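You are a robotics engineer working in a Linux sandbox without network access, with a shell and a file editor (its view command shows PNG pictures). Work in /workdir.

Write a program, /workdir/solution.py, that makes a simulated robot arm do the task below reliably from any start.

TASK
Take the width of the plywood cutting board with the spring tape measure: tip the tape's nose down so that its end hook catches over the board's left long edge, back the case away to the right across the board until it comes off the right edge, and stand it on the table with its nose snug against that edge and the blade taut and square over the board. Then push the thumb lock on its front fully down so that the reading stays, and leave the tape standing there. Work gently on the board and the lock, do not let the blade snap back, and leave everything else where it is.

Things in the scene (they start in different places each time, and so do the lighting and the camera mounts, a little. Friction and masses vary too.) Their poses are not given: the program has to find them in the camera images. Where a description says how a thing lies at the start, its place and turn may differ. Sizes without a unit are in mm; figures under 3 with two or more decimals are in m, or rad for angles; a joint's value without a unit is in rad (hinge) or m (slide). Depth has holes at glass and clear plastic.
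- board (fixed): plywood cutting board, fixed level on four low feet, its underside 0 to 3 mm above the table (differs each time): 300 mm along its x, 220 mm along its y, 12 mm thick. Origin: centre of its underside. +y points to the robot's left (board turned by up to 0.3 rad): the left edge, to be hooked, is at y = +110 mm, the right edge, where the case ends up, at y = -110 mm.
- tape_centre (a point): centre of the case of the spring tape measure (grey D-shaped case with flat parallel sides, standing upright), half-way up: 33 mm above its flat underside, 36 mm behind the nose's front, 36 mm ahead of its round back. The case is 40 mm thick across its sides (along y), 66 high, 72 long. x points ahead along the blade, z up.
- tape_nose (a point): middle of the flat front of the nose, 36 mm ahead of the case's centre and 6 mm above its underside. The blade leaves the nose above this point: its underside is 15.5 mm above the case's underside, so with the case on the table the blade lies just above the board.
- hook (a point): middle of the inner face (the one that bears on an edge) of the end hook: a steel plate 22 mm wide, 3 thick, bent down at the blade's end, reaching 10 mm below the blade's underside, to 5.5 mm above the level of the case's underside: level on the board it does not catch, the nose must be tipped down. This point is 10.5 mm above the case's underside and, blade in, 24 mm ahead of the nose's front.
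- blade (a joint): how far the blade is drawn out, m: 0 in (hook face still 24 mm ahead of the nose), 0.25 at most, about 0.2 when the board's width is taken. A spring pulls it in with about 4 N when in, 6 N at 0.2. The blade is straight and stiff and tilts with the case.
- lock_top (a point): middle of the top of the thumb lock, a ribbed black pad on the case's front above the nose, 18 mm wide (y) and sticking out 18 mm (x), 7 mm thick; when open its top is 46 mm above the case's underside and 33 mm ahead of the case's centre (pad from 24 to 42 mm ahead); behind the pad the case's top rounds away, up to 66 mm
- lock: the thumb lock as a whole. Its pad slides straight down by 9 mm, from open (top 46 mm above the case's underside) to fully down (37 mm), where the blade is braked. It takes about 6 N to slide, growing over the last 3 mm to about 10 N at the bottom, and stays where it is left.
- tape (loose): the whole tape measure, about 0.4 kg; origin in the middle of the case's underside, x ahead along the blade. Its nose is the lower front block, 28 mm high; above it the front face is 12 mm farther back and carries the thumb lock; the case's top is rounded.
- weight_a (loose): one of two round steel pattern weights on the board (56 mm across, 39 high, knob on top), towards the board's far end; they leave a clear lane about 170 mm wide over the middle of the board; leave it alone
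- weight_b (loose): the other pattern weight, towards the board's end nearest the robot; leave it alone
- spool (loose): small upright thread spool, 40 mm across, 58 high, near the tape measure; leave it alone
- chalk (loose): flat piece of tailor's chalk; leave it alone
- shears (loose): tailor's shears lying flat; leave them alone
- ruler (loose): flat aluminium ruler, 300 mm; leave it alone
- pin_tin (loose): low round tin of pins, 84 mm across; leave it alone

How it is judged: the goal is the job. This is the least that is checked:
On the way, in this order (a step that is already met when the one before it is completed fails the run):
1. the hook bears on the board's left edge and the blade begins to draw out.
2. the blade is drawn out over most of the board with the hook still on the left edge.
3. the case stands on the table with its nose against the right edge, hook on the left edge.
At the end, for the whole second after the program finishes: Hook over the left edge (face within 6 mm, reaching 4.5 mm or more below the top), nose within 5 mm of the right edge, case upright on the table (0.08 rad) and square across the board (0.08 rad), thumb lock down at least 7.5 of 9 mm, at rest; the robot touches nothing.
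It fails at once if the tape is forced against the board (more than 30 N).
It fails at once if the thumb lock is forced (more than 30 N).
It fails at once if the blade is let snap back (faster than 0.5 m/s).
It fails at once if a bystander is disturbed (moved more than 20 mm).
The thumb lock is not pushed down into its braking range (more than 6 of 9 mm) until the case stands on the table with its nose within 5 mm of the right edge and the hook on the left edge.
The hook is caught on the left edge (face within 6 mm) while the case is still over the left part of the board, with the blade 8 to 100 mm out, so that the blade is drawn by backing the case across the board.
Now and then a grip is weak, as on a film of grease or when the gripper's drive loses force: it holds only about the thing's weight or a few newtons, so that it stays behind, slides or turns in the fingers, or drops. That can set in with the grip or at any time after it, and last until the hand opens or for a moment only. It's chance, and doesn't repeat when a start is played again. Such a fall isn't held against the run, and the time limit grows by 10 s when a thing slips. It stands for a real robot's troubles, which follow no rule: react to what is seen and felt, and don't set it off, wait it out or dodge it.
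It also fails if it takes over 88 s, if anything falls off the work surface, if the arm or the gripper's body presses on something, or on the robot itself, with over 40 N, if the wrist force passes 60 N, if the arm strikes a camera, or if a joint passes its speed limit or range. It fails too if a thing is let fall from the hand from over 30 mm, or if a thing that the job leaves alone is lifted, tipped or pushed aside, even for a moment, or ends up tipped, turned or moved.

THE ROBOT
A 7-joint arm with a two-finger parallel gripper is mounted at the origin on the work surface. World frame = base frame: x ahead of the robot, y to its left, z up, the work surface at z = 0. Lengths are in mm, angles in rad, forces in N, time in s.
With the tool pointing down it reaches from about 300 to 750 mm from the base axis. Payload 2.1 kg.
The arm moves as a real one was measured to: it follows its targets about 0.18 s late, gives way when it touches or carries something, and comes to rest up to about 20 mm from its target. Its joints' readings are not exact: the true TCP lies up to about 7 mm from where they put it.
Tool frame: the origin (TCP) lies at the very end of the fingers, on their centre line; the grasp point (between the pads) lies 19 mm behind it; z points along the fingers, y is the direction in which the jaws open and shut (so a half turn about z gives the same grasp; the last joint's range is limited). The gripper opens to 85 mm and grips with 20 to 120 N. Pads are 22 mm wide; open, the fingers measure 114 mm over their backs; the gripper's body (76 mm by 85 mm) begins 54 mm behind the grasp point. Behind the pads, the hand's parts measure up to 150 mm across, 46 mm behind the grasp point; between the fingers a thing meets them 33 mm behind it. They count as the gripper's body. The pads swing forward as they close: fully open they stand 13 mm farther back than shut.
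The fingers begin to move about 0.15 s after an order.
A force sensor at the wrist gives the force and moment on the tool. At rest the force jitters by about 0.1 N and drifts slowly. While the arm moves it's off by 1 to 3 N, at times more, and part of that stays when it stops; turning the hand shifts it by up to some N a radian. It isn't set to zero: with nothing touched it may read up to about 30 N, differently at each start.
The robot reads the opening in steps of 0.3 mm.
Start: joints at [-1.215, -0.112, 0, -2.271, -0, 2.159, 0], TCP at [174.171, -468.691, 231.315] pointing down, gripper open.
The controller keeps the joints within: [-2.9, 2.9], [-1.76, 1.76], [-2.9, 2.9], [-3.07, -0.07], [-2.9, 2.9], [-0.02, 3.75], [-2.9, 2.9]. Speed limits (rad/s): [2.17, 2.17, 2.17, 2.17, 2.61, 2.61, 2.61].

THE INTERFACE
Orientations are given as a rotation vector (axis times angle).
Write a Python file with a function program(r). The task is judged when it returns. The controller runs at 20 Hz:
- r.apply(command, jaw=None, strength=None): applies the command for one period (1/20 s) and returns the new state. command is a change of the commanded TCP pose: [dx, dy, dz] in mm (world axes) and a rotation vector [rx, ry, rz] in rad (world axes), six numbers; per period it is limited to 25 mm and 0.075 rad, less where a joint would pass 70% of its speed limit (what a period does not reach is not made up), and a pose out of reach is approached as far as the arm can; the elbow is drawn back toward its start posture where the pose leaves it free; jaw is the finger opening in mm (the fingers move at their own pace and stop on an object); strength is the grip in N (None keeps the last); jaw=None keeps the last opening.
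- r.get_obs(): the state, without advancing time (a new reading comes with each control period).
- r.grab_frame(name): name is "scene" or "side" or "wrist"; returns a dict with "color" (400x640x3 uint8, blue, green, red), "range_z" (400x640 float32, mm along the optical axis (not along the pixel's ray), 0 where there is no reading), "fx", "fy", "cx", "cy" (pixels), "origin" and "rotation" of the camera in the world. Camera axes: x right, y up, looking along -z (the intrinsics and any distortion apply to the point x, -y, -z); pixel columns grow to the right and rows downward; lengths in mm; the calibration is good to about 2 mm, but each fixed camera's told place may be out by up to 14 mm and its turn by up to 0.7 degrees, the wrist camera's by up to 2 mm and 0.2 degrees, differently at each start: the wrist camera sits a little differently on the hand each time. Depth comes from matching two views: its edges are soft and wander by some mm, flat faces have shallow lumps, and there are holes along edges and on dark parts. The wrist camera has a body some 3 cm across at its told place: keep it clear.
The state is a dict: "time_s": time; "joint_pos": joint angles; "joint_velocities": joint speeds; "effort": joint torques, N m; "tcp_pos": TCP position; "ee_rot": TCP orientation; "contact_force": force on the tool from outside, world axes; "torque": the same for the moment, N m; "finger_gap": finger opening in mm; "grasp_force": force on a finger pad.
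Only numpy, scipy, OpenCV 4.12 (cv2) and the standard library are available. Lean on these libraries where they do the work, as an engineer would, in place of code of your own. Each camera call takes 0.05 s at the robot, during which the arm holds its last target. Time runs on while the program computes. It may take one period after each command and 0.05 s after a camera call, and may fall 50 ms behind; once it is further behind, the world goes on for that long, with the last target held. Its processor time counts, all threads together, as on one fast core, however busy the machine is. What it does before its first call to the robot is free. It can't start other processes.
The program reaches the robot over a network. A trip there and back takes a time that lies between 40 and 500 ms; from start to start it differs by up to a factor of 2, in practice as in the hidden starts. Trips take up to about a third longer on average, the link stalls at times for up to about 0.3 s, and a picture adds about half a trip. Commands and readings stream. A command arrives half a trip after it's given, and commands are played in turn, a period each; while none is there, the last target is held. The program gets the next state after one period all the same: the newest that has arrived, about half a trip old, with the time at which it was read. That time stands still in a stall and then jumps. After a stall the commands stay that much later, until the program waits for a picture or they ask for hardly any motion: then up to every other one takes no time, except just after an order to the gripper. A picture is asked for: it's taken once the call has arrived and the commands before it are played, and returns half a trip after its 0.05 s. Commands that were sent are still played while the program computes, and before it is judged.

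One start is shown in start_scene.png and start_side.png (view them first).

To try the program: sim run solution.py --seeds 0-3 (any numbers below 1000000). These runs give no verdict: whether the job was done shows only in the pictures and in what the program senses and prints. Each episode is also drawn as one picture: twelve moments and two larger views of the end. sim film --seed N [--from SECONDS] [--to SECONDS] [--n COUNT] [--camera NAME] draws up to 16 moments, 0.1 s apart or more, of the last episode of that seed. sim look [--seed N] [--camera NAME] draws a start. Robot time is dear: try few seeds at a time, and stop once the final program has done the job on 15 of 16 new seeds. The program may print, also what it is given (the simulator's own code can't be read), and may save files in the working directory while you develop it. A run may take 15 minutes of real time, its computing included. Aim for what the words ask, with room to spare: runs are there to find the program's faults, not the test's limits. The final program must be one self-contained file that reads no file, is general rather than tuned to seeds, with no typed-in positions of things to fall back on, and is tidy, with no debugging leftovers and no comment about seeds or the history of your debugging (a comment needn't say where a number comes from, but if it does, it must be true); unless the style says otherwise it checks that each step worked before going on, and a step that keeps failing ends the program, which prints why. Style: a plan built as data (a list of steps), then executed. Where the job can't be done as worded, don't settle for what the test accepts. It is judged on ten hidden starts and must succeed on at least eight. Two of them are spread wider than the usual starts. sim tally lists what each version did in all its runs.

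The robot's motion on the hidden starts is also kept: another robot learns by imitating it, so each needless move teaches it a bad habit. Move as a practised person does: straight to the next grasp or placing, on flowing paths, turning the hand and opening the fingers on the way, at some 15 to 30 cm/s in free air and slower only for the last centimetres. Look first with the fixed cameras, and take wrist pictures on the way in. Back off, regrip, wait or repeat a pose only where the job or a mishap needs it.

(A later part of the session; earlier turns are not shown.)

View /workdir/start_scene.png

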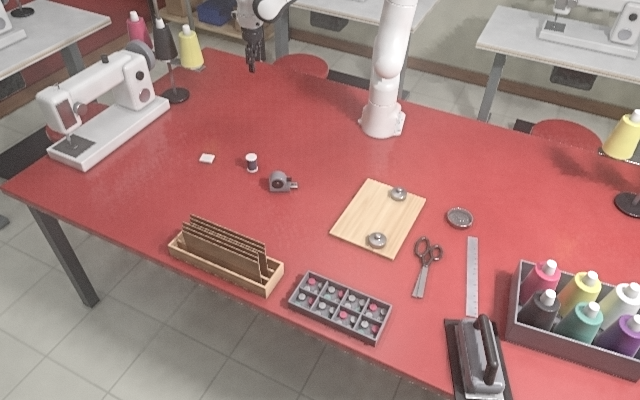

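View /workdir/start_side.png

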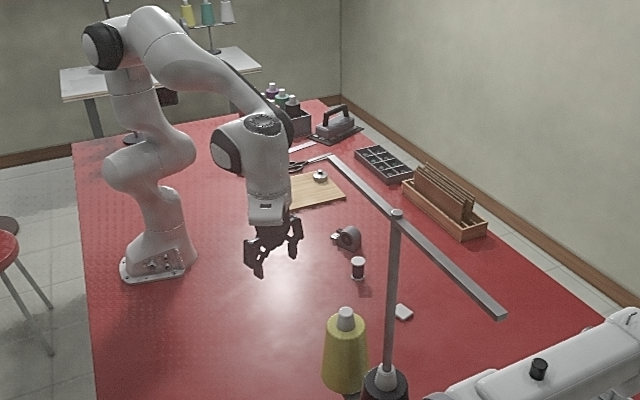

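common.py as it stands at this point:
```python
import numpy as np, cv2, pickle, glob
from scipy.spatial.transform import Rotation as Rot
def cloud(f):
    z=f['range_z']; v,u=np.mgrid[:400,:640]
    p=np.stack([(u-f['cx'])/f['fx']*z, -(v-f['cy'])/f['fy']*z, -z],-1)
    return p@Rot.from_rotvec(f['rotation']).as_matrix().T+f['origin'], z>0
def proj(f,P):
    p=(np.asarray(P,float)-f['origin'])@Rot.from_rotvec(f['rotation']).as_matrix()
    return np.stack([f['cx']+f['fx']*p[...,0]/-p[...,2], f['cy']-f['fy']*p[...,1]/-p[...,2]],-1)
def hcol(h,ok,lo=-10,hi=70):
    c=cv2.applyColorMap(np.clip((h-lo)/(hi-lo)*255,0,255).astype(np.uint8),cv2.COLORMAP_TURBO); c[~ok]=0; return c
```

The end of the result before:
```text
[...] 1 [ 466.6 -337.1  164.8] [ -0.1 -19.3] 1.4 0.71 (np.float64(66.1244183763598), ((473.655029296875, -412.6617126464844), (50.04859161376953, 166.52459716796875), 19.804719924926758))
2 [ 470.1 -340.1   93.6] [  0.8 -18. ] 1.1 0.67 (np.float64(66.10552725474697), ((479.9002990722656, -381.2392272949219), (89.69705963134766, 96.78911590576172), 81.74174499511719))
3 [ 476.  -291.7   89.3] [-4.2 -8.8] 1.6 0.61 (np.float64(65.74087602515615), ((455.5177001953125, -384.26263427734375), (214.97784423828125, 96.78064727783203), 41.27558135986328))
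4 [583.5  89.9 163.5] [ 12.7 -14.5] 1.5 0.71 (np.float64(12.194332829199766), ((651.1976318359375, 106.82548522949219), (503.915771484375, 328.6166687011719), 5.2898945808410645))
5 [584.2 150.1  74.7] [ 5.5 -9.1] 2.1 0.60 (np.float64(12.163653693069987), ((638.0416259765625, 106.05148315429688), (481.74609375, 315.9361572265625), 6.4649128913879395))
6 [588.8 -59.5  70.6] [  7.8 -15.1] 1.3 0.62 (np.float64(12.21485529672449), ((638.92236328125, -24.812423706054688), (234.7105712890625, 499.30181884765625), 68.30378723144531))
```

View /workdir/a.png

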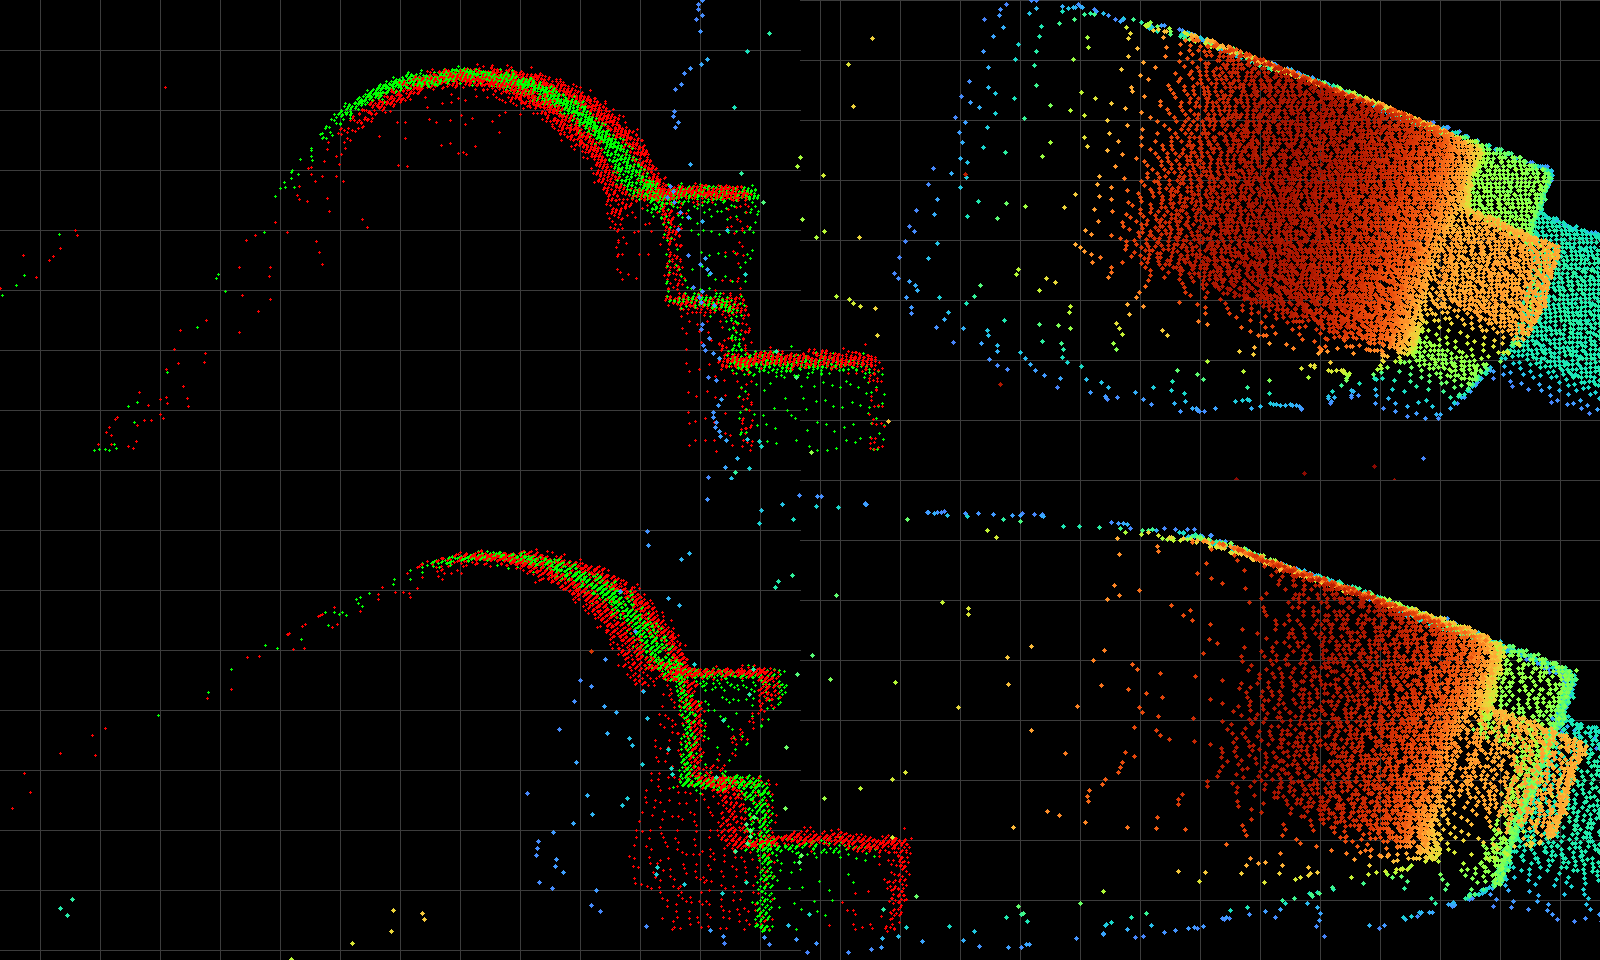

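```bash
cd /workdir; cat > v5.py <<'E'
from common import *
from scipy.optimize import least_squares
from scipy import signal, ndimage as ndi
np.set_printoptions(precision=2,suppress=True,linewidth=200)
def box(p,lo,hi):
    lo=np.array(lo);hi=np.array(hi);q=abs(p-(lo+hi)/2)-(hi-lo)/2
    return np.linalg.norm(np.maximum(q,0),axis=1)+np.minimum(q.max(1),0)
def sdf(p,cx,cz,r,hz):
    a=np.hypot(p[:,0]-cx,p[:,2]-cz)-r; a=np.maximum(a,p[:,0]-24); b=abs(p[:,1])-20
    drum=np.hypot(np.maximum(a,0),np.maximum(b,0))+np.minimum(np.maximum(a,b),0)
    return np.min([drum,box(p,(-6,-20,0),(24,20,36)),box(p,(-30,-20,0),(36,20,28)),box(p,(24,-9,39),(42,9,46)),box(p,(36,-11,15.5),(63,11,hz)),box(p,(60,-11,5.5),(63,11,hz))],0)
ims=[]
for fn in ('d/e_608.pk','d/e_471.pk'):
  log,fr=pickle.load(open(fn,'rb'))
  for j,f in enumerate(fr[1:5]):
    P,ok=cloud(f); c_=f['color'].astype(int); red=(c_[...,2]-c_[...,1]>40)&(abs(c_[...,1]-c_[...,0])<25)
    m=ok&red&(abs(P[...,2])<25)&(f['range_z']<500); t=f['obs']['tcp_pos']
    Q=P[m]; A=np.c_[Q[:,:2]-t[:2],np.ones(len(Q))]; c=np.array([0,0,np.median(Q[:,2])])
    for th in (15,5,3,2):
        k=abs(Q[:,2]-A@c)<th; c=np.linalg.lstsq(A[k],Q[k,2],rcond=None)[0]
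    n=np.array([-c[0],-c[1],1]); C=Rot.align_vectors([[0,0,1]],[n/np.linalg.norm(n)])[0]
    W=C.apply((P-t).reshape(-1,3)).reshape(P.shape)+t-[0,0,c[2]]
    z=f['range_z']; jump=ndi.maximum_filter(z,3)-ndi.minimum_filter(z,3)
    c0=log[40][0][:2]
    b=ok&(W[...,2]>8)&(W[...,2]<70)&(jump<7)&(np.linalg.norm(W[...,:2]-c0,axis=-1)<75)
    X=W[b]
    def loc(v): return Rot.from_euler('z',-v[2]).apply(X-[v[0],v[1],0])
    s=min((least_squares(lambda v:sdf(loc(v),*v[3:]),[*X[:,:2].mean(0),y,-5,35,31,18],loss='soft_l1') for y in (.6,1.2,1.8)),key=lambda s:s.cost)
    print(j,len(X),s.x,np.std(s.fun))
    if j in(1,2,3):
        p=loc(s.x); im=np.zeros((360,1600,3),np.uint8)
        for g in range(-60,80,10): cv2.line(im,(300+5*g,0),(300+5*g,480),(60,60,60));cv2.line(im,(0,350-5*g),(800,350-5*g),(60,60,60));cv2.line(im,(1100+5*g,0),(1100+5*g,480),(60,60,60));cv2.line(im,(800,180-5*g),(1600,180-5*g),(60,60,60))
        for (xx,yy,zz),cc in zip(p,hcol(W[...,2],ok)[b]):
            if abs(yy)<17: cv2.circle(im,(int(300+5*xx),int(350-5*zz)),1,(0,255,0) if abs(yy)<6 else (0,0,255),-1)
            cv2.circle(im,(int(1100+5*xx),int(180-5*yy)),1,cc.tolist(),-1)
        ims.append(im)
  U=np.array([l[0] for l in log]);Y=np.array([l[2]['tcp_pos'] for l in log])
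  for a in (0.3,.4,.5,.7,1):
    F=signal.lfilter([a],[1,a-1],U-U[0],axis=0)+U[0]
    res=[]
    for k in np.arange(0,8,.25):
        e=Y-ndi.shift(F,(k,0),order=1,mode='nearest'); res.append((round(np.r_[np.diff(e[:32],axis=0),np.diff(e[52:88],axis=0),np.diff(e[128:280],axis=0)].std(),2),k))
    print(a,min(res))
cv2.imwrite('a.png',np.vstack(ims[:4]))
E
python3 v5.py
```

View /workdir/a.png

```text
0 3316 [ 619.38 -353.2     1.2    -6.05   35.87   29.88   18.28] 0.6355564833280734
1 3501 [ 619.2  -354.      1.21   -5.38   36.06   29.65   18.28] 0.6276661374822359
2 6668 [ 619.31 -353.31    1.21   -5.9    35.93   29.8    18.28] 0.6055523551555906
3 5702 [ 622.61 -349.75    1.21   -5.76   36.09   29.51   18.22] 0.5799813663520221
0.3 (np.float64(1.16), np.float64(4.0))
0.4 (np.float64(1.13), np.float64(4.75))
0.5 (np.float64(1.12), np.float64(5.25))
0.7 (np.float64(1.11), np.float64(5.75))
1 (np.float64(1.11), np.float64(6.25))
0 3353 [ 454.46 -357.34    1.59   -5.04   36.13   29.42   18.2 ] 0.6683323612406071
1 3441 [ 455.52 -357.48    1.59   -4.96   36.67   28.9    18.2 ] 0.6382611354859746
2 6614 [ 455.37 -356.64    1.58   -5.55   35.76   29.73   18.17] 0.6064828527906528
3 5742 [ 460.02 -352.68    1.59   -5.52   35.85   29.57   18.16] 0.6109406985944817
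0.3 (np.float64(0.87), np.float64(2.5))
0.4 (np.float64(0.84), np.float64(3.25))
0.5 (np.float64(0.82), np.float64(4.0))
0.7 (np.float64(0.82), np.float64(4.5))
1 (np.float64(0.82), np.float64(4.75))
```

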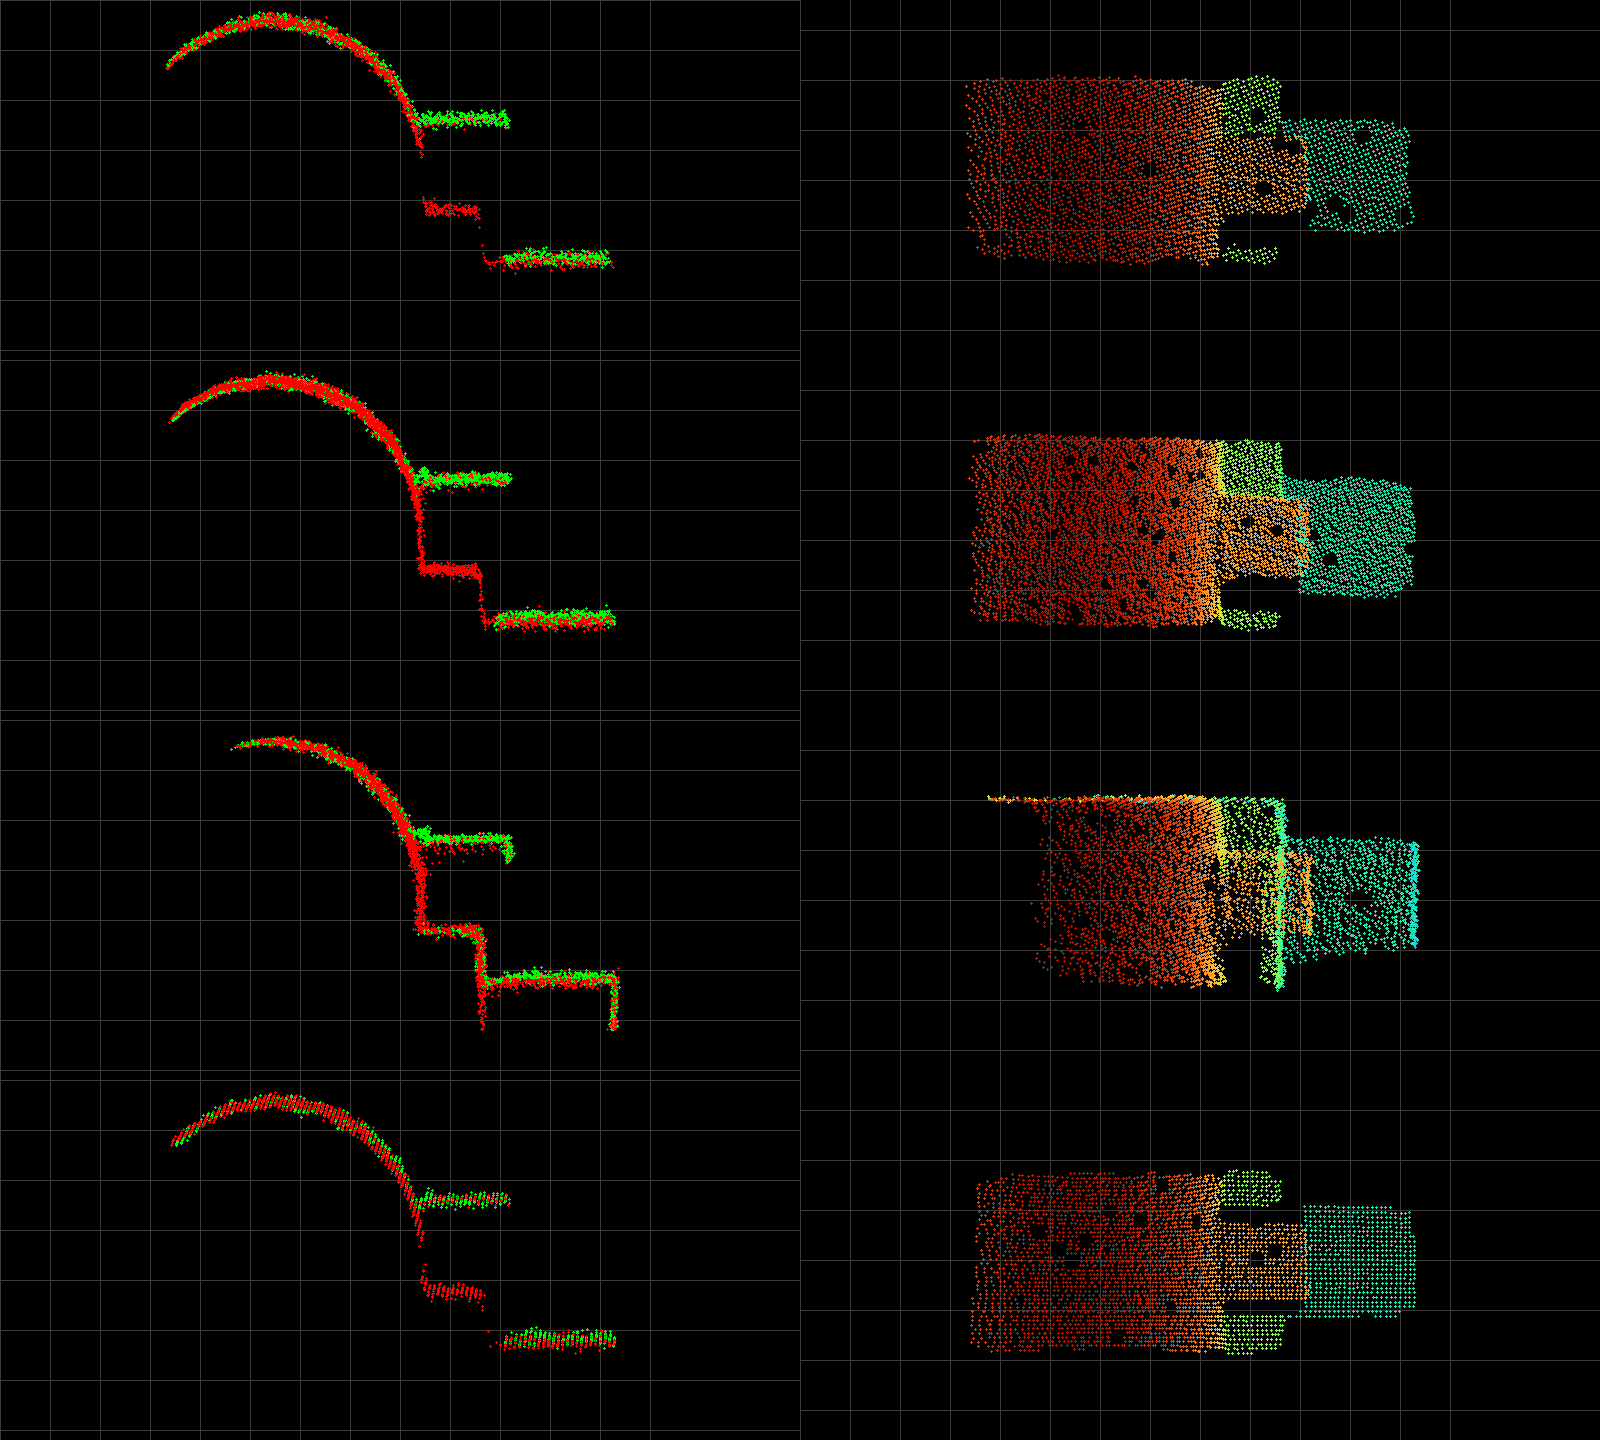

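```bash
cd /workdir; cat > solution.py <<'E'
"""Take the width of the cutting board with the spring tape measure, and lock the reading.

Lengths are in mm, angles in rad, forces in N. A pose is (x, y, z, yaw, pitch, roll) of a frame
with x ahead and z up; positive pitch tips the nose down. The hand's frame lies at the TCP, with
x towards the wrist camera. The job is the list PLAN at the end of the file.
"""
from collections import deque, namedtuple

import cv2
import numpy as np
from scipy import ndimage
from scipy.optimize import least_squares
from scipy.spatial.transform import Rotation

X, Y, Z, YAW, PITCH, ROLL = range(6)
PERIOD = 0.05

# The things
BOARD_HALF = np.array([150.0, 110.0])
BOARD_TOP = 13.5            # until it is measured
CASE_WIDTH = 40.0
NOSE_X = 36.0
HOOK_X, HOOK_TIP_Z = 60.0, 5.5
BLADE_Z = 15.5
LOCK_OPEN_Z, LOCK_TRAVEL = 46.0, 9.0

# The way of working
GRIP_POINT = (-3.0, 0.0, 22.0)      # TCP on the case
GRIP_FORCE = 110.0
JAW_OPEN = 70.0
HOOK_PITCH = 0.55
HOOK_OVERHANG = 10.0        # hook beyond the left edge as it is lowered
HOOK_PRESS = 2.0            # the blade is aimed this far below the edge it rests on
DRAW_HEIGHT = 8.0           # nose above the board while drawing
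NOSE_CLEARANCE = 10.0       # nose beyond the right edge as the case is lowered
PRESS_X = 39.0              # fingertips on the lock pad, clear of the case behind it
PRESS_FORCE = 13.0
FAST, TURN_SPEED = 280.0, 1.1


class StepFailed(Exception):
    """A step did not work; the message says why."""


def require(condition, reason):
    if not condition:
        raise StepFailed(reason)


# ---------------------------------------------------------------- geometry

def pose(x=0.0, y=0.0, z=0.0, yaw=0.0, pitch=0.0, roll=0.0):
    return np.array([x, y, z, yaw, pitch, roll], float)


def turn_of(p):
    return Rotation.from_euler("ZYX", p[3:])


def make_pose(position, turn):
    """The yaw is kept on the branch that the last joint can reach."""
    yaw, pitch, roll = turn.as_euler("ZYX")
    azimuth = np.arctan2(position[Y], position[X])
    return pose(*position, azimuth + (yaw - azimuth) % (2 * np.pi), pitch, roll)


def compose(a, b):
    return make_pose(to_world(a, b[:3]), turn_of(a) * turn_of(b))


def relative(a, b):
    """Pose b in the frame a."""
    return pose(*to_local(a, b[:3]), *(turn_of(a).inv() * turn_of(b)).as_euler("ZYX"))


def to_world(frame, points):
    return np.asarray(points, float) @ turn_of(frame).as_matrix().T + frame[:3]


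def to_local(frame, points):
    return (points - frame[:3]) @ turn_of(frame).as_matrix()


def box_distance(points, low, high):
    """Signed distance to an axis-aligned box."""
    q = np.maximum(np.subtract(low, points), np.subtract(points, high))
    return np.linalg.norm(np.maximum(q, 0), axis=-1) + np.minimum(q.max(axis=-1), 0)


def tape_distance(points, blade=0.0, lock=0.0):
    """Signed distance to the tape measure, in its own frame."""
    radial = np.hypot(points[:, X] + 6, points[:, Z] - 36)
    drum = box_distance(np.c_[radial, points[:, Y]], (-30, -20), (30, 20))
    hook = HOOK_X + blade
    boxes = np.array([[(-6, -20, 0), (24, 20, 36)],
                      [(-30, -20, 0), (NOSE_X, 20, 28)],
                      [(24, -9, LOCK_OPEN_Z - lock - 7), (42, 9, LOCK_OPEN_Z - lock)],
                      [(NOSE_X, -10, BLADE_Z), (hook, 10, 17)],
                      [(hook - 24, -11, BLADE_Z), (hook + 3, 11, 18.2)],
                      [(hook, -11, HOOK_TIP_Z), (hook + 3, 11, 18.2)]])
    return np.minimum(drum, box_distance(points[:, None], boxes[:, 0], boxes[:, 1]).min(axis=1))


# ---------------------------------------------------------------- seeing

def thin(points, count):
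    return points[::max(1, len(points) // count)]


class View:
    """A picture as a point cloud, turned about `pivot` so that the table is the plane z = 0."""

    def __init__(self, frame, pivot):
        depth = cv2.medianBlur(frame["range_z"], 3)
        rows, columns = np.indices(depth.shape, np.float32)
        rays = np.dstack([(columns - frame["cx"]) / frame["fx"],
                          (frame["cy"] - rows) / frame["fy"], -np.ones_like(depth)])
        camera = Rotation.from_rotvec(frame["rotation"])
        in_camera = (rays * depth[..., None]).astype(np.float32)
        blue, green, red = cv2.split(frame["color"].astype(np.float32))
        self.valid = depth > 0
        self.wood = (green > 1.1 * blue) & (red > green) & (red < 1.4 * green)
        self.smooth = cv2.morphologyEx(depth, cv2.MORPH_GRADIENT, np.ones((3, 3))) < 0.03 * depth

        sample = in_camera[::6, ::6][(self.valid & ~self.wood)[::6, ::6]]
        self.tilt, self.table_z = self._table(camera.apply(sample) + frame["origin"], pivot)
        self.origin = self.tilt.apply(frame["origin"] - pivot) + pivot - (0, 0, self.table_z)
        self.points = cv2.transform(in_camera, np.c_[(self.tilt * camera).as_matrix(), self.origin])
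        self.height = self.points[..., Z]

    @staticmethod
    def _table(points, pivot):
        points = points[(np.abs(points[:, Z]) < 45) & (np.hypot(*points[:, :2].T) < 850)]
        require(len(points) > 100, "the table is not in view")
        design = np.c_[points[:, :2] - pivot[:2], np.ones(len(points))]
        plane = np.array([0, 0, np.median(points[:, Z])])
        for band in (12, 6, 4, 3):
            near = np.abs(design @ plane - points[:, Z]) < band
            plane = np.linalg.lstsq(design[near], points[near, Z], rcond=None)[0]
        tilt = Rotation.align_vectors([[0, 0, 1]], [[-plane[0], -plane[1], 1]])[0]
        return tilt, plane[2]

    def at_height(self, mask, z):
        """Where the rays of the masked pixels cross the level z."""
        rays = self.points[mask] - self.origin
        return self.origin + rays * ((z - self.origin[Z]) / rays[:, Z:])

    def blobs(self, mask, least):
        """The connected parts of a mask with at least so many pixels, as masks."""
        _, labels, stats, _ = cv2.connectedComponentsWithStats((mask & self.valid).astype(np.uint8))
        return [labels == i for i in range(1, len(stats)) if stats[i, cv2.CC_STAT_AREA] >= least]


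def find_board(view):
    """The board's frame: centre of its top, x across it towards the left edge."""
    candidates = []
    for blob in view.blobs(view.wood & (view.height > 3) & (view.height < 28), 1000):
        outline = view.at_height(blob, BOARD_TOP)[:, :2].astype(np.float32)
        centre, size, angle = cv2.minAreaRect(outline)
        across = np.radians(angle) + (np.pi / 2 if size[0] > size[1] else 0)
        misfit = np.abs(np.sort(size)[::-1] - 2 * BOARD_HALF).sum()
        candidates.append((misfit, pose(*centre, BOARD_TOP, across % np.pi)))
    require(candidates, "no board in view")
    misfit, board = min(candidates, key=lambda c: c[0])
    require(misfit < 80, "nothing in view has the board's size")
    return board


def refine_board(view, board):
    """Fit the board's outline to the steps between its top and the table."""
    half = BOARD_HALF[::-1]
    on_top = view.valid & view.wood & (view.height > 8) & (view.height < 20)
    require(on_top.sum() > 2000, "the board is not in view")
    top = float(np.median(view.height[on_top]))
    raised = (view.height > top / 2).astype(np.uint8)
    foreign = (~view.valid | (view.height > top + 4) | (view.height < -4)).astype(np.uint8)
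    step = ((cv2.morphologyEx(raised, cv2.MORPH_GRADIENT, np.ones((3, 3))) > 0)
            & (cv2.dilate(foreign, np.ones((9, 9))) == 0)
            & (cv2.dilate(on_top.astype(np.uint8), np.ones((13, 13))) > 0))
    # A step pixel shows the top's outline, or the middle of a side face turned to the camera.
    edge = thin(np.stack([view.at_height(step, top), view.at_height(step, top / 2)], axis=1), 500)
    require(len(edge) > 50, "the board's edges are not in view")

    def residuals(v):
        local = to_local(pose(v[0], v[1], top, v[2]), edge)[..., :2]
        return np.r_[box_distance(local, -half, half).min(axis=1), 0.1 * (v[:2] - board[:2])]

    v = board[[X, Y, YAW]]
    for scale in (8.0, 1.0):
        fit = least_squares(residuals, v, loss="cauchy", f_scale=scale, x_scale=(1, 1, 0.01),
                            max_nfev=12)
        v = fit.x
    require(np.median(np.abs(fit.fun)) < 2, "the board's outline does not fit")
    return pose(v[0], v[1], top, v[2])


def fit_tape(points, guess, free, blade=0.0, scale=1.0, rounds=15):
    """Move the guess along its own `free` axes onto the points: (pose, share of points on it)."""
    local = to_local(guess, thin(points, 300))

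    def shift(v):
        p = pose()
        p[free] = v
        return p

    fit = least_squares(lambda v: tape_distance(to_local(shift(v), local), blade),
                        np.zeros(len(free)), loss="soft_l1", f_scale=scale, ftol=1e-3,
                        x_scale=np.array([10, 10, 10, 0.3, 0.3, 0.3])[free], max_nfev=rounds)
    return compose(guess, shift(fit.x)), float(np.mean(np.abs(fit.fun) < 2 * scale))


def fit_standing_tape(points, base, scale):
    """The upright tape on the level `base` that best explains the points, whatever its heading."""
    crown = points[points[:, Z] > np.percentile(points[:, Z], 70)].mean(axis=0)
    sample = thin(points, 150)
    guesses = [pose(crown[X] + 4 * np.cos(yaw), crown[Y] + 4 * np.sin(yaw), base, yaw)
               for yaw in np.linspace(0, 2 * np.pi, 16, endpoint=False)]
    guesses.sort(key=lambda g: np.abs(tape_distance(to_local(g, sample))).mean())
    return max((fit_tape(points, g, [X, Y, YAW], scale=scale, rounds=8) for g in guesses[:3]),
               key=lambda fit: fit[1])


def on_board(board, points, margin=0.0):
    half = BOARD_HALF[::-1]
    return box_distance(to_local(board, points)[..., :2], -half, half) < margin


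def spot_tape(view, board):
    """Rough pose of the tape from afar: the bulkiest thing of its height beside the board."""
    points = view.points[view.valid & (view.height > 8)]
    reach = np.hypot(*points[:, :2].T)
    points = points[(reach > 200) & (reach < 850) & ~on_board(board, points, 15)]
    cell, bins = 10.0, np.arange(-850.0, 851.0, 10.0)

    def density(low, high):
        chosen = points[(points[:, Z] > low) & (points[:, Z] < high)]
        return np.histogram2d(chosen[:, X], chosen[:, Y], (bins, bins))[0]

    score = ndimage.gaussian_filter(density(40, 75), 15 / cell)
    score[ndimage.uniform_filter(density(85, 160), 15) > 0.05] = 0
    require(score.max() > 0.5, "no tape measure in view")
    centre = bins[list(np.unravel_index(score.argmax(), score.shape))] + cell / 2
    near = np.linalg.norm(points[:, :2] - centre, axis=1) < 60
    return fit_standing_tape(points[near & (points[:, Z] > 14)], 0.0, 3.0)[0]


def find_tape(view, board, near):
    """Exact pose of the upright tape from close by, trying the things nearest to `near` first."""
    things = [view.points[blob & view.smooth]
              for blob in view.blobs((view.height > 17) & (view.height < 88), 800)]
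    things = [p for p in things if len(p) > 400 and p[:, Z].max() > 60]
    things.sort(key=lambda p: np.linalg.norm(p[:, :2].mean(axis=0) - near[:2]))
    for points in things[:3]:
        base = board[Z] if on_board(board, points.mean(axis=0)) else 0.0
        tape, share = fit_standing_tape(points, base, 1.0)
        if share > 0.85:
            return tape
    raise StepFailed("no upright tape measure under the hand")


def points_near_tape(view, tape, blade, margin):
    points = view.points[::2, ::2][(view.valid & view.smooth)[::2, ::2]]
    local = to_local(tape, points)
    inside = box_distance(local, (-36, -20, 15), (HOOK_X + blade, 20, 66)) < margin
    return points[inside], local[inside]


# ---------------------------------------------------------------- moving

def route(start, *legs):
    """Poses, one a period, through the legs (pose, speed), with corners and ends eased."""
    poses, times = [start], [0.0]
    for target, speed in legs:
        change = target - poses[-1]
        times.append(times[-1] + max(np.linalg.norm(change[:3]) / speed,
                                     np.linalg.norm(change[3:]) / TURN_SPEED, 1e-6))
        poses.append(target)
    window = np.hanning(9)[1:-1]
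    ticks = PERIOD * np.arange(2 - len(window), np.ceil(times[-1] / PERIOD) + len(window))
    return np.column_stack([np.convolve(np.interp(ticks, times, axis), window / window.sum(), "valid")
                            for axis in np.transpose(poses)])


class Arm:
    """Streams hand poses, and makes up for the arm's sag and friction as it learns them."""

    FLIP = Rotation.from_euler("y", np.pi)      # hand frame to tool frame
    LEVER = np.array([1, 1, 1, 200, 200, 200])  # mm that a mm or a rad of error counts for
    MEMORY = 24                                 # periods

    def __init__(self, robot):
        self.robot = robot
        self.state = robot.get_obs()
        self.tilt, self.table_z = Rotation.identity(), 0.0
        self.command = self._reading()
        self.sent = deque([self.command] * self.MEMORY, self.MEMORY)
        self.offset = pose()    # how far the arm settles from its command
        self.lag = 6.0          # periods from a command to its reading
        self.zero = self.state["contact_force"]
        self.forces = deque([self.zero] * 3, 3)

    def _reading(self):
        return make_pose(self.state["tcp_pos"], Rotation.from_rotvec(self.state["ee_rot"]) * self.FLIP)

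    def _levelled(self, p):
        return make_pose(p[:3] - (0, 0, self.table_z), self.tilt * turn_of(p))

    @property
    def hand(self):
        """Where the hand was last read to be, over the table as last seen."""
        return self._levelled(self._reading())

    @property
    def goal(self):
        """Where the hand is expected to come to rest."""
        return self._levelled(self.command + self.offset)

    @property
    def force(self):
        return np.mean(self.forces, axis=0) - self.zero

    def tare(self):
        self.zero = np.mean(self.forces, axis=0)

    def step(self, goal, yielding=(), jaw=None, strength=None):
        """One period towards the goal. Along the hand's `yielding` axes contact is not fought."""
        goal = make_pose(goal[:3] + (0, 0, self.table_z), self.tilt.inv() * turn_of(goal))
        self._learn(yielding)
        command = goal - self.offset
        turn = (turn_of(command) * turn_of(self.command).inv()).as_rotvec()
        before = self.state["time_s"]
        self.state = self.robot.apply(np.r_[command[:3] - self.command[:3], turn], jaw, strength)
        self.fresh = self.state["time_s"] > before
        self.command = command
        self.sent.appendleft(command)
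        self.forces.append(self.state["contact_force"])

    fresh = False

    def _learn(self, yielding):
        """Compare the reading with the earlier command it answers, allowing for a varying lag."""
        if not self.fresh:
            return
        sent = np.array(self.sent)
        lags = np.arange(2, self.MEMORY - 1, 0.25)
        past = np.column_stack([np.interp(lags, np.arange(self.MEMORY), axis) for axis in sent.T])
        errors = self._reading() - self.offset - past
        best = np.argmin(((errors * self.LEVER) ** 2).sum(axis=1) + (2.5 * (lags - self.lag)) ** 2)
        index = int(lags[best])
        speed = np.linalg.norm((sent[index] - sent[index + 1]) * self.LEVER) / PERIOD
        if speed > 150:
            self.lag += 0.1 * (lags[best] - self.lag)
        heading = Rotation.from_euler("z", self.command[YAW])
        error = np.r_[heading.inv().apply(errors[best, :3]), errors[best, 3:]]
        error[list(yielding)] = 0
        error = np.clip(error, -8 / self.LEVER, 8 / self.LEVER)
        self.offset = self.offset + 0.16 / (1 + (speed / 130) ** 2) * np.r_[heading.apply(error[:3]), error[3:]]

    def accept_contact(self):
        """Take the present pose as the goal, keeping the command as it is."""
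        self.offset = self._reading() - self.command

    def picture(self, camera):
        before = self.state["time_s"]
        frame = self.robot.grab_frame(camera)
        self.state = self.robot.get_obs()
        self.sent.extendleft([self.command] * round((self.state["time_s"] - before) / PERIOD))
        return frame

    def look(self):
        """A wrist picture, which also levels the arm's frame: (view, hand pose at that instant)."""
        frame = self.picture("wrist")
        camera = Rotation.from_rotvec(frame["rotation"])
        turn = camera * self.mount_turn.inv()
        position = frame["origin"] - turn.apply(self.mount_place)
        view = View(frame, position)
        self.tilt, self.table_z = view.tilt, view.table_z
        return view, self._levelled(make_pose(position, turn))

    def find_mount(self):
        """The wrist camera's told place on the hand; the arm must be at rest."""
        frame, hand = self.picture("wrist"), self._reading()
        self.mount_place = to_local(hand, frame["origin"])
        self.mount_turn = turn_of(hand).inv() * Rotation.from_rotvec(frame["rotation"])


class Job:
    """What is known of the scene, and the moves that the steps are made of."""

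    def __init__(self, robot):
        self.arm = Arm(robot)
        self.board = self.tape = self.obstacles = None
        self.grip = None        # the tape in the hand's frame, while it is held

    def hand_for(self, p):
        """Moves are given for the tape while it is held, otherwise for the hand."""
        return p if self.grip is None else compose(p, relative(self.grip, pose()))

    def carried(self, hand):
        return hand if self.grip is None else compose(hand, self.grip)

    def move(self, *legs, until=None, yielding=(), jaw=None):
        """Follow the legs; returns True if the condition `until` cut the move short."""
        for p in route(self.carried(self.arm.goal), *legs):
            self.arm.step(self.hand_for(p), yielding, jaw)
            jaw = None
            if until and until():
                return True
        return False

    def hold(self, until, seconds, yielding=(), jaw=None, strength=None):
        """Keep the goal until the condition is met; returns whether it was."""
        goal = self.arm.goal
        for _ in range(round(seconds / PERIOD)):
            self.arm.step(goal, yielding, jaw, strength)
            jaw = strength = None
            if until():
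                return True
        return False

    def case_at(self, back, height, pitch):
        """The tape in the lane, its nose's lower edge `back` from the left edge, over the top."""
        nose = compose(self.board, pose(BOARD_HALF[Y] - back, 0, height, pitch=pitch))
        return compose(nose, pose(-NOSE_X))

    def nose(self, tape=None):
        """(back from the left edge, height over the top) of the nose's lower edge."""
        tape = self.carried(self.arm.hand) if tape is None else tape
        x, _, z = to_local(self.board, to_world(tape, (NOSE_X, 0, 0)))
        return BOARD_HALF[Y] - x, z

    @property
    def pull(self):
        """Force on the hand towards the left edge."""
        return turn_of(self.board).inv().apply(self.arm.force)[X]

    def check_grip(self, view, hand, blade=0.0):
        """Measure how the tape sits in the fingers."""
        points, local = points_near_tape(view, self.carried(hand), blade, 12)
        points = points[(np.abs(local[:, Y]) < 15) & (points[:, Z] > self.board[Z] + 4)]
        require(len(points) > 200, "the tape is not in the hand")
        tape, share = fit_tape(points, self.carried(hand), [X, Z, PITCH], blade)
        require(share > 0.8, "the tape has slipped in the hand")
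        self.grip = relative(hand, tape)


# ---------------------------------------------------------------- the steps

def survey(job):
    frame = job.arm.picture("scene")
    job.arm.find_mount()
    view = View(frame, frame["origin"])
    view.points[..., Z] -= np.median(view.height[view.valid & (np.abs(view.height) < 40)])
    job.board = find_board(view)
    job.tape = spot_tape(view, job.board)


def reach_over_tape(job):
    job.move((compose(job.tape, pose(-15, 0, 135)), FAST), jaw=JAW_OPEN)
    view, _ = job.arm.look()
    tape = find_tape(view, job.board, job.tape)
    job.board[:2] += tape[:2] - job.tape[:2]
    job.tape = tape
    others = view.points[::3, ::3][(view.valid & view.smooth & (view.height < 100))[::3, ::3]]
    job.obstacles = others[(others[:, Z] > 5) & (tape_distance(to_local(tape, others[:1])) > -99)]
    job.obstacles = job.obstacles[tape_distance(to_local(tape, job.obstacles)) > 10]


def grasp(job):
    arm = job.arm
    target = compose(job.tape, pose(*GRIP_POINT))
    job.move((target + pose(z=58), 200), (target + pose(z=12), 140), (target, 50))
    arrived = job.hold(lambda: np.all(np.abs(relative(target, arm.hand)[:3]) < (4, 4, 3)), 1.5)
    require(arrived, "the hand does not get down around the case")
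    arm.tare()
    job.hold(lambda: arm.state["grasp_force"] > 0.6 * GRIP_FORCE, 1.2, range(6), 0.0, GRIP_FORCE)
    require(abs(arm.state["finger_gap"] - CASE_WIDTH) < 4, "the fingers did not close on the case")
    seat = relative(arm.hand, job.tape)
    job.grip = pose(seat[X], 0, seat[Z], pitch=seat[PITCH])


def carry_to_left_edge(job):
    start = job.carried(job.arm.goal)
    entry = job.case_at(2 * BOARD_HALF[Y] - 10, 28, 0.1)
    way = entry[:2] - start[:2]
    along = np.clip((job.obstacles[:, :2] - start[:2]) @ way / (way @ way), 0, 1)
    near = np.linalg.norm(job.obstacles[:, :2] - start[:2] - along[:, None] * way, axis=1) < 65
    height = max(entry[Z], job.obstacles[near, Z].max(initial=0) + 25)
    over = job.case_at(hook_reach() - HOOK_OVERHANG + 15, 25, HOOK_PITCH)
    entry[Z] = height
    job.move((start + pose(z=height - start[Z]), 150), (entry, FAST), (over, 230))
    view, hand = job.arm.look()
    job.board = refine_board(view, job.board)
    job.check_grip(view, hand)


def hook_reach():
    """How far the hook's tip is ahead of the nose's lower edge when tipped for hooking."""
    return (HOOK_X - NOSE_X) * np.cos(HOOK_PITCH) + HOOK_TIP_Z * np.sin(HOOK_PITCH)


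def lower_hook(job):
    back = hook_reach() - HOOK_OVERHANG
    job.move((job.case_at(back, 9, HOOK_PITCH), 90), (job.case_at(back, 0, HOOK_PITCH), 40))
    down = job.hold(lambda: job.nose()[1] < 1.5, 1.5)
    require(down and 2 < job.nose()[0] < hook_reach() - 2, "the hook did not come down beyond the edge")


def drawing_pose(job, back, height):
    """The case `back` from the left edge, tipped so that the blade rests on that edge."""
    reach = back - 6.0
    rise = np.clip((BLADE_Z + HOOK_PRESS) / np.hypot(reach, height), 0, 1)
    return job.case_at(back, height, min(HOOK_PITCH, np.arctan2(height, reach) + np.arcsin(rise)))


def draw_blade(job):
    end = 2 * BOARD_HALF[Y] + NOSE_CLEARANCE
    legs = [(drawing_pose(job, back, np.interp(back, (30, 75), (0, DRAW_HEIGHT))),
             np.interp(back, (30, 110, end - 30, end), (45, 130, 130, 70)))
            for back in np.linspace(25, end, 42)]
    job.move(*legs, yielding=[PITCH])
    view, hand = job.arm.look()
    job.board = refine_board(view, job.board)
    job.check_grip(view, hand, blade=end - 24)


def stand_case(job):
    arm = job.arm
    width = 2 * BOARD_HALF[Y]
    job.move((drawing_pose(job, width + NOSE_CLEARANCE, 3), 60),
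             (drawing_pose(job, width + NOSE_CLEARANCE, 4 - job.board[Z]), 50),
             (drawing_pose(job, width + 4, 2 - job.board[Z]), 30), yielding=[PITCH])
    flat = job.case_at(width - 25, 2 - job.board[Z], 0)
    job.move((flat, 25), until=lambda: job.pull < 1.0, yielding=[X, PITCH])
    job.move((job.carried(arm.goal) + pose(z=-20), 25), until=lambda: arm.force[Z] > 1, yielding=[X, Z, PITCH])
    job.hold(lambda: False, 0.5, range(6))


def let_go(job):
    arm = job.arm
    job.tape, job.grip = job.carried(arm.hand), None
    job.tape[[Z, PITCH, ROLL]] = 0
    job.hold(lambda: arm.state["finger_gap"] > CASE_WIDTH + 6, 1.0, range(6), 60.0)
    arm.accept_contact()
    job.move((compose(job.tape, pose(PRESS_X, 0, 68)), 130))


def inspect(job):
    view, _ = job.arm.look()
    job.board = refine_board(view, job.board)
    points, local = points_near_tape(view, job.tape, 0, 10)
    case = (points[:, Z] > 23) & (np.abs(local[:, Y]) < 23) & ((local[:, X] < 20) | (np.abs(local[:, Y]) > 12))
    job.tape, share = fit_tape(points[case], job.tape, [X, Y, YAW])
    local = to_local(job.tape, points)
    pad = box_distance(local, (29, -6, 31), (39, 6, 52)) < 0
    lock = LOCK_OPEN_Z - np.median(local[pad, Z])
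    print(job.nose(job.tape), relative(job.board, job.tape), share, lock)


def press_lock(job):
    arm = job.arm
    over = compose(job.tape, pose(PRESS_X, 0, LOCK_OPEN_Z + 14))
    job.move((over, 60), jaw=0.0)
    job.hold(lambda: arm.state["finger_gap"] < 8, 1.0)
    job.move((over + pose(z=-9), 60))
    arm.tare()
    job.move((over + pose(z=-70), 30), until=lambda: arm.force[Z] > PRESS_FORCE, yielding=[Z])
    job.hold(lambda: False, 0.3, yielding=[Z])
    job.move((over + pose(z=5), 120), (over + pose(z=40), 180), yielding=[Z])


PLAN = [survey, reach_over_tape, grasp, carry_to_left_edge, lower_hook, draw_blade, stand_case,
        let_go, inspect, press_lock, inspect]


def program(r):
    job = Job(r)
    for step in PLAN:
        try:
            step(job)
        except StepFailed as failure:
            print("failed", step.__name__, failure)
            return
E
python3 - <<'E'
import re
s=open('/workdir/solution.py').read()
s=s.replace("""        return tilt, plane[2]
""","""        return tilt, pivot[Z] + tilt.apply([0, 0, plane[2] - pivot[Z]])[Z]
""").replace("""    view.points[..., Z] -= np.median(view.height[view.valid & (np.abs(view.height) < 40)])
""","").replace(""" & (tape_distance(to_local(tape, others[:1])) > -99)]""","]").replace("others[(others[:, Z] > 5)]","others[others[:, Z] > 5]")
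open('/workdir/solution.py','w').write(s)
E
cat > v6.py <<'E'
from common import *
import solution as S, time
np.set_printoptions(precision=2,suppress=True,linewidth=200)
fs=[pickle.load(open(fn,'rb'))['scene'] for fn in sorted(glob.glob('d/s_*'))]
for f in fs:
    t=time.process_time(); v=S.View(f,f['origin']); t1=time.process_time(); b=S.find_board(v); tp=S.spot_tape(v,b); print(b,tp,t1-t,time.process_time()-t1)
for fn in ('d/e_608.pk','d/e_471.pk'):
    log,fr=pickle.load(open(fn,'rb')); f=fr[0]
    v=S.View(f,f['origin']); b=S.find_board(v); tp=S.spot_tape(v,b); print(b,tp)
    for f in fr[1:5]:
        t=time.process_time(); v=S.View(f,f['obs']['tcp_pos']); print(' ',S.find_tape(v,b,tp),time.process_time()-t)
    for f in fr[5:]:
        t=time.process_time(); v=S.View(f,f['obs']['tcp_pos']); print(' b',S.refine_board(v,b),time.process_time()-t)
E
OMP_NUM_THREADS=1 OPENBLAS_NUM_THREADS=1 python3 v6.py
```

```text
[600.67  99.01  13.5    1.62   0.     0.  ] [ 484.96 -229.64    0.      2.28    0.      0.  ] 0.010565722 0.03832264200000002
[580.01  74.28  13.5    1.84   0.     0.  ] [ 462.41 -354.63    0.      1.62    0.      0.  ] 0.007282927999999966 0.03927317400000002
[593.66   4.15  13.5    1.33   0.     0.  ] [ 518.21 -392.11    0.      1.31    0.      0.  ] 0.006656608000000008 0.03777147199999997
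[477.03  87.36  13.5    1.27   0.     0.  ] [ 608.13 -348.2     0.      1.18    0.      0.  ] 0.0046082750000000505 0.04027418500000002
[530.42 141.46  13.5    1.32   0.     0.  ] [ 427.31 -329.2     0.      1.37    0.      0.  ] 0.0068896279999999255 0.038780873999999965
[599.49  59.76  13.5    1.44   0.     0.  ] [ 521.01 -360.05    0.      1.98    0.      0.  ] 0.006369396999999943 0.03852442300000003
[477.03  87.36  13.5    1.27   0.     0.  ] [ 608.13 -348.2     0.      1.18    0.      0.  ]
  [ 619.35 -353.41    0.      1.2     0.      0.  ] 0.036246952999999915
  [ 618.15 -353.34    0.      1.22    0.      0.  ] 0.04180074999999994
  [ 619.31 -353.47    0.      1.22    0.      0.  ] 0.03679281400000001
  [ 622.41 -349.99    0.      1.2     0.      0.  ] 0.03861718599999997
 b [480.07  83.51  12.14   1.31   0.     0.  ] 0.01905310199999999
 b [483.12  86.74  12.14   1.31   0.     0.  ] 0.020143153000000025
 b [474.7   83.26  12.14   1.31   0.     0.  ] 0.018651971999999906
[580.01  74.28  13.5    1.84   0.     0.  ] [ 462.41 -354.63    0.      1.62    0.      0.  ]
  [ 454.99 -356.89    0.      1.61    0.      0.  ] 0.035153659999999975
  [ 457.14 -357.17    0.      1.59    0.      0.  ] 0.03352380800000021
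  [ 456.49 -356.61    0.      1.58    0.      0.  ] 0.03320954000000009
  [ 459.8  -352.82    0.      1.6     0.      0.  ] 0.03674126100000019
 b [571.63  73.5   12.15   1.87   0.     0.  ] 0.02049861399999986
 b [574.83  75.61  12.14   1.87   0.     0.  ] 0.018479732000000082
 b [566.59  73.08  12.2    1.87   0.     0.  ] 0.020718934000000022
```

```bash
cd /workdir; python3 - <<'E'
s=open('/workdir/solution.py').read()
s=s.replace("    job.board[:2] += tape[:2] - job.tape[:2]\n","")
open('/workdir/solution.py','w').write(s)
E
cat > tail.py <<'E'

_program=program
def program(r):
    import pickle, sys, traceback
    log=[];frames=[]
    def ctx():
        f=sys._getframe(2); job=None; name='?'
        while f:
            if f.f_code.co_name!='<lambda>' and f.f_code.co_argcount and f.f_code.co_varnames[0]=='job': job=f.f_locals['job']; name=f.f_code.co_name
            f=f.f_back
        return job,name
    class W:
        def get_obs(s): return r.get_obs()
        def apply(s,c,jaw=None,strength=None):
            if 'INJECT' in globals(): c,jaw,strength=INJECT(ctx(),c,jaw,strength)
            o=r.apply(c,jaw,strength); job,name=ctx(); a=job.arm
            log.append(dict(o=o,name=name,cmd=a.command.copy(),off=a.offset.copy(),lag=a.lag,zero=a.zero,grip=job.grip,board=job.board,tilt=a.tilt.as_rotvec(),tz=a.table_z,jaw=jaw))
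            return o
        def grab_frame(s,n):
            f=r.grab_frame(n); frames.append(dict(f,name=ctx()[1],cam=n,i=len(log),obs=r.get_obs())); return f
    try: _program(W())
    except Exception: traceback.print_exc(file=sys.stdout)
    key='%d_%d'%tuple(frames[0]['origin'][:2]); print('key',key)
    pickle.dump((log,frames),open('/workdir/d/r_%s.pk'%key,'wb'))
E
cat > show.py <<'E'
from common import *
import solution as S, sys
np.set_printoptions(precision=1,suppress=True,linewidth=220,sign=' ',floatmode='fixed')
log,fr=pickle.load(open('d/r_%s.pk'%sys.argv[1],'rb')); every=int(sys.argv[2]) if len(sys.argv)>2 else 3
t0,t1=(float(sys.argv[3]),float(sys.argv[4])) if len(sys.argv)>4 else (0,999)
fm=lambda v,n=1:' '.join(('%6.'+str(n)+'f')%x for x in v)
print('t name | case back,lat,h(nose over board),pitch,yaw hookz | offset(along lat z yaw pitch roll) | F(along lat z) Tpitch | gap gf lag')
for i,l in enumerate(log):
    o=l['o']
    if i%every or not t0<=o['time_s']<=t1: continue
    C=Rot.from_rotvec(l['tilt']); hand=S.make_pose(o['tcp_pos']-[0,0,l['tz']],C*Rot.from_rotvec(o['ee_rot'])*S.Arm.FLIP)
    t=hand if l['grip'] is None else S.compose(hand,l['grip']); b=l['board']; rel=S.relative(b,t)
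    n=S.to_local(b,S.to_world(t,(36 if l['grip'] is not None else 0,0,0))); back=110-n[0]
    hz=n[2]+15.5/np.cos(rel[4])-back*np.tan(rel[4])
    Ri=S.turn_of(b).inv(); F=Ri.apply(o['contact_force']-l['zero']); T=Ri.apply(o['torque']-log[0]['o']['torque'])
    print('%5.2f %-9s'%(o['time_s'],l['name'][:9]),fm([back,n[1],n[2]]),fm(rel[[4,3]],3),fm([hz]),'|',fm(Ri.apply(l['off'][:3])),fm(l['off'][3:]*1000,0),'|',fm(F),fm(T[1:2],2),'|',fm([o['finger_gap'],o['grasp_force'],l['lag']]))
ims=[cv2.putText(f['color'].copy(),'%s %.1f'%(f['name'],f['obs']['time_s']),(5,20),0,.7,(0,0,0),2) for f in fr[2:]]
while len(ims)%3: ims.append(np.zeros_like(ims[0]))
cv2.imwrite('a.png',np.vstack([np.hstack(ims[i:i+3]) for i in range(0,len(ims),3)]))
E
cat solution.py tail.py > dev.py; sim run dev.py --seeds 0
```

```text
seed 0: ran (22.16 s, 0.12 s of it while the program computed)
  peaks (forces smoothed over 0.04 s; joint_speed as a share of its limit): {'wrist_N': 20.42, 'joint_speed': 0.48}
  printed:
    (np.float64(219.64959714799824), np.float64(-12.127439498901367)) [-1.45646789e+02  5.52028348e+00 -1.21274395e+01  1.24915064e-02
      0.00000000e+00  0.00000000e+00] 0.9840255591054313 -0.1564922332763672
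    (np.float64(219.90065521594454), np.float64(-12.150535583496094)) [-1.45891729e+02  5.87526427e+00 -1.21505356e+01  2.22697099e-02
      0.00000000e+00  0.00000000e+00] 1.0 8.916751861572273
    key 1537_502
seed 0 drawn, picture: /workdir/pics/film_9_0.png
1 run
```

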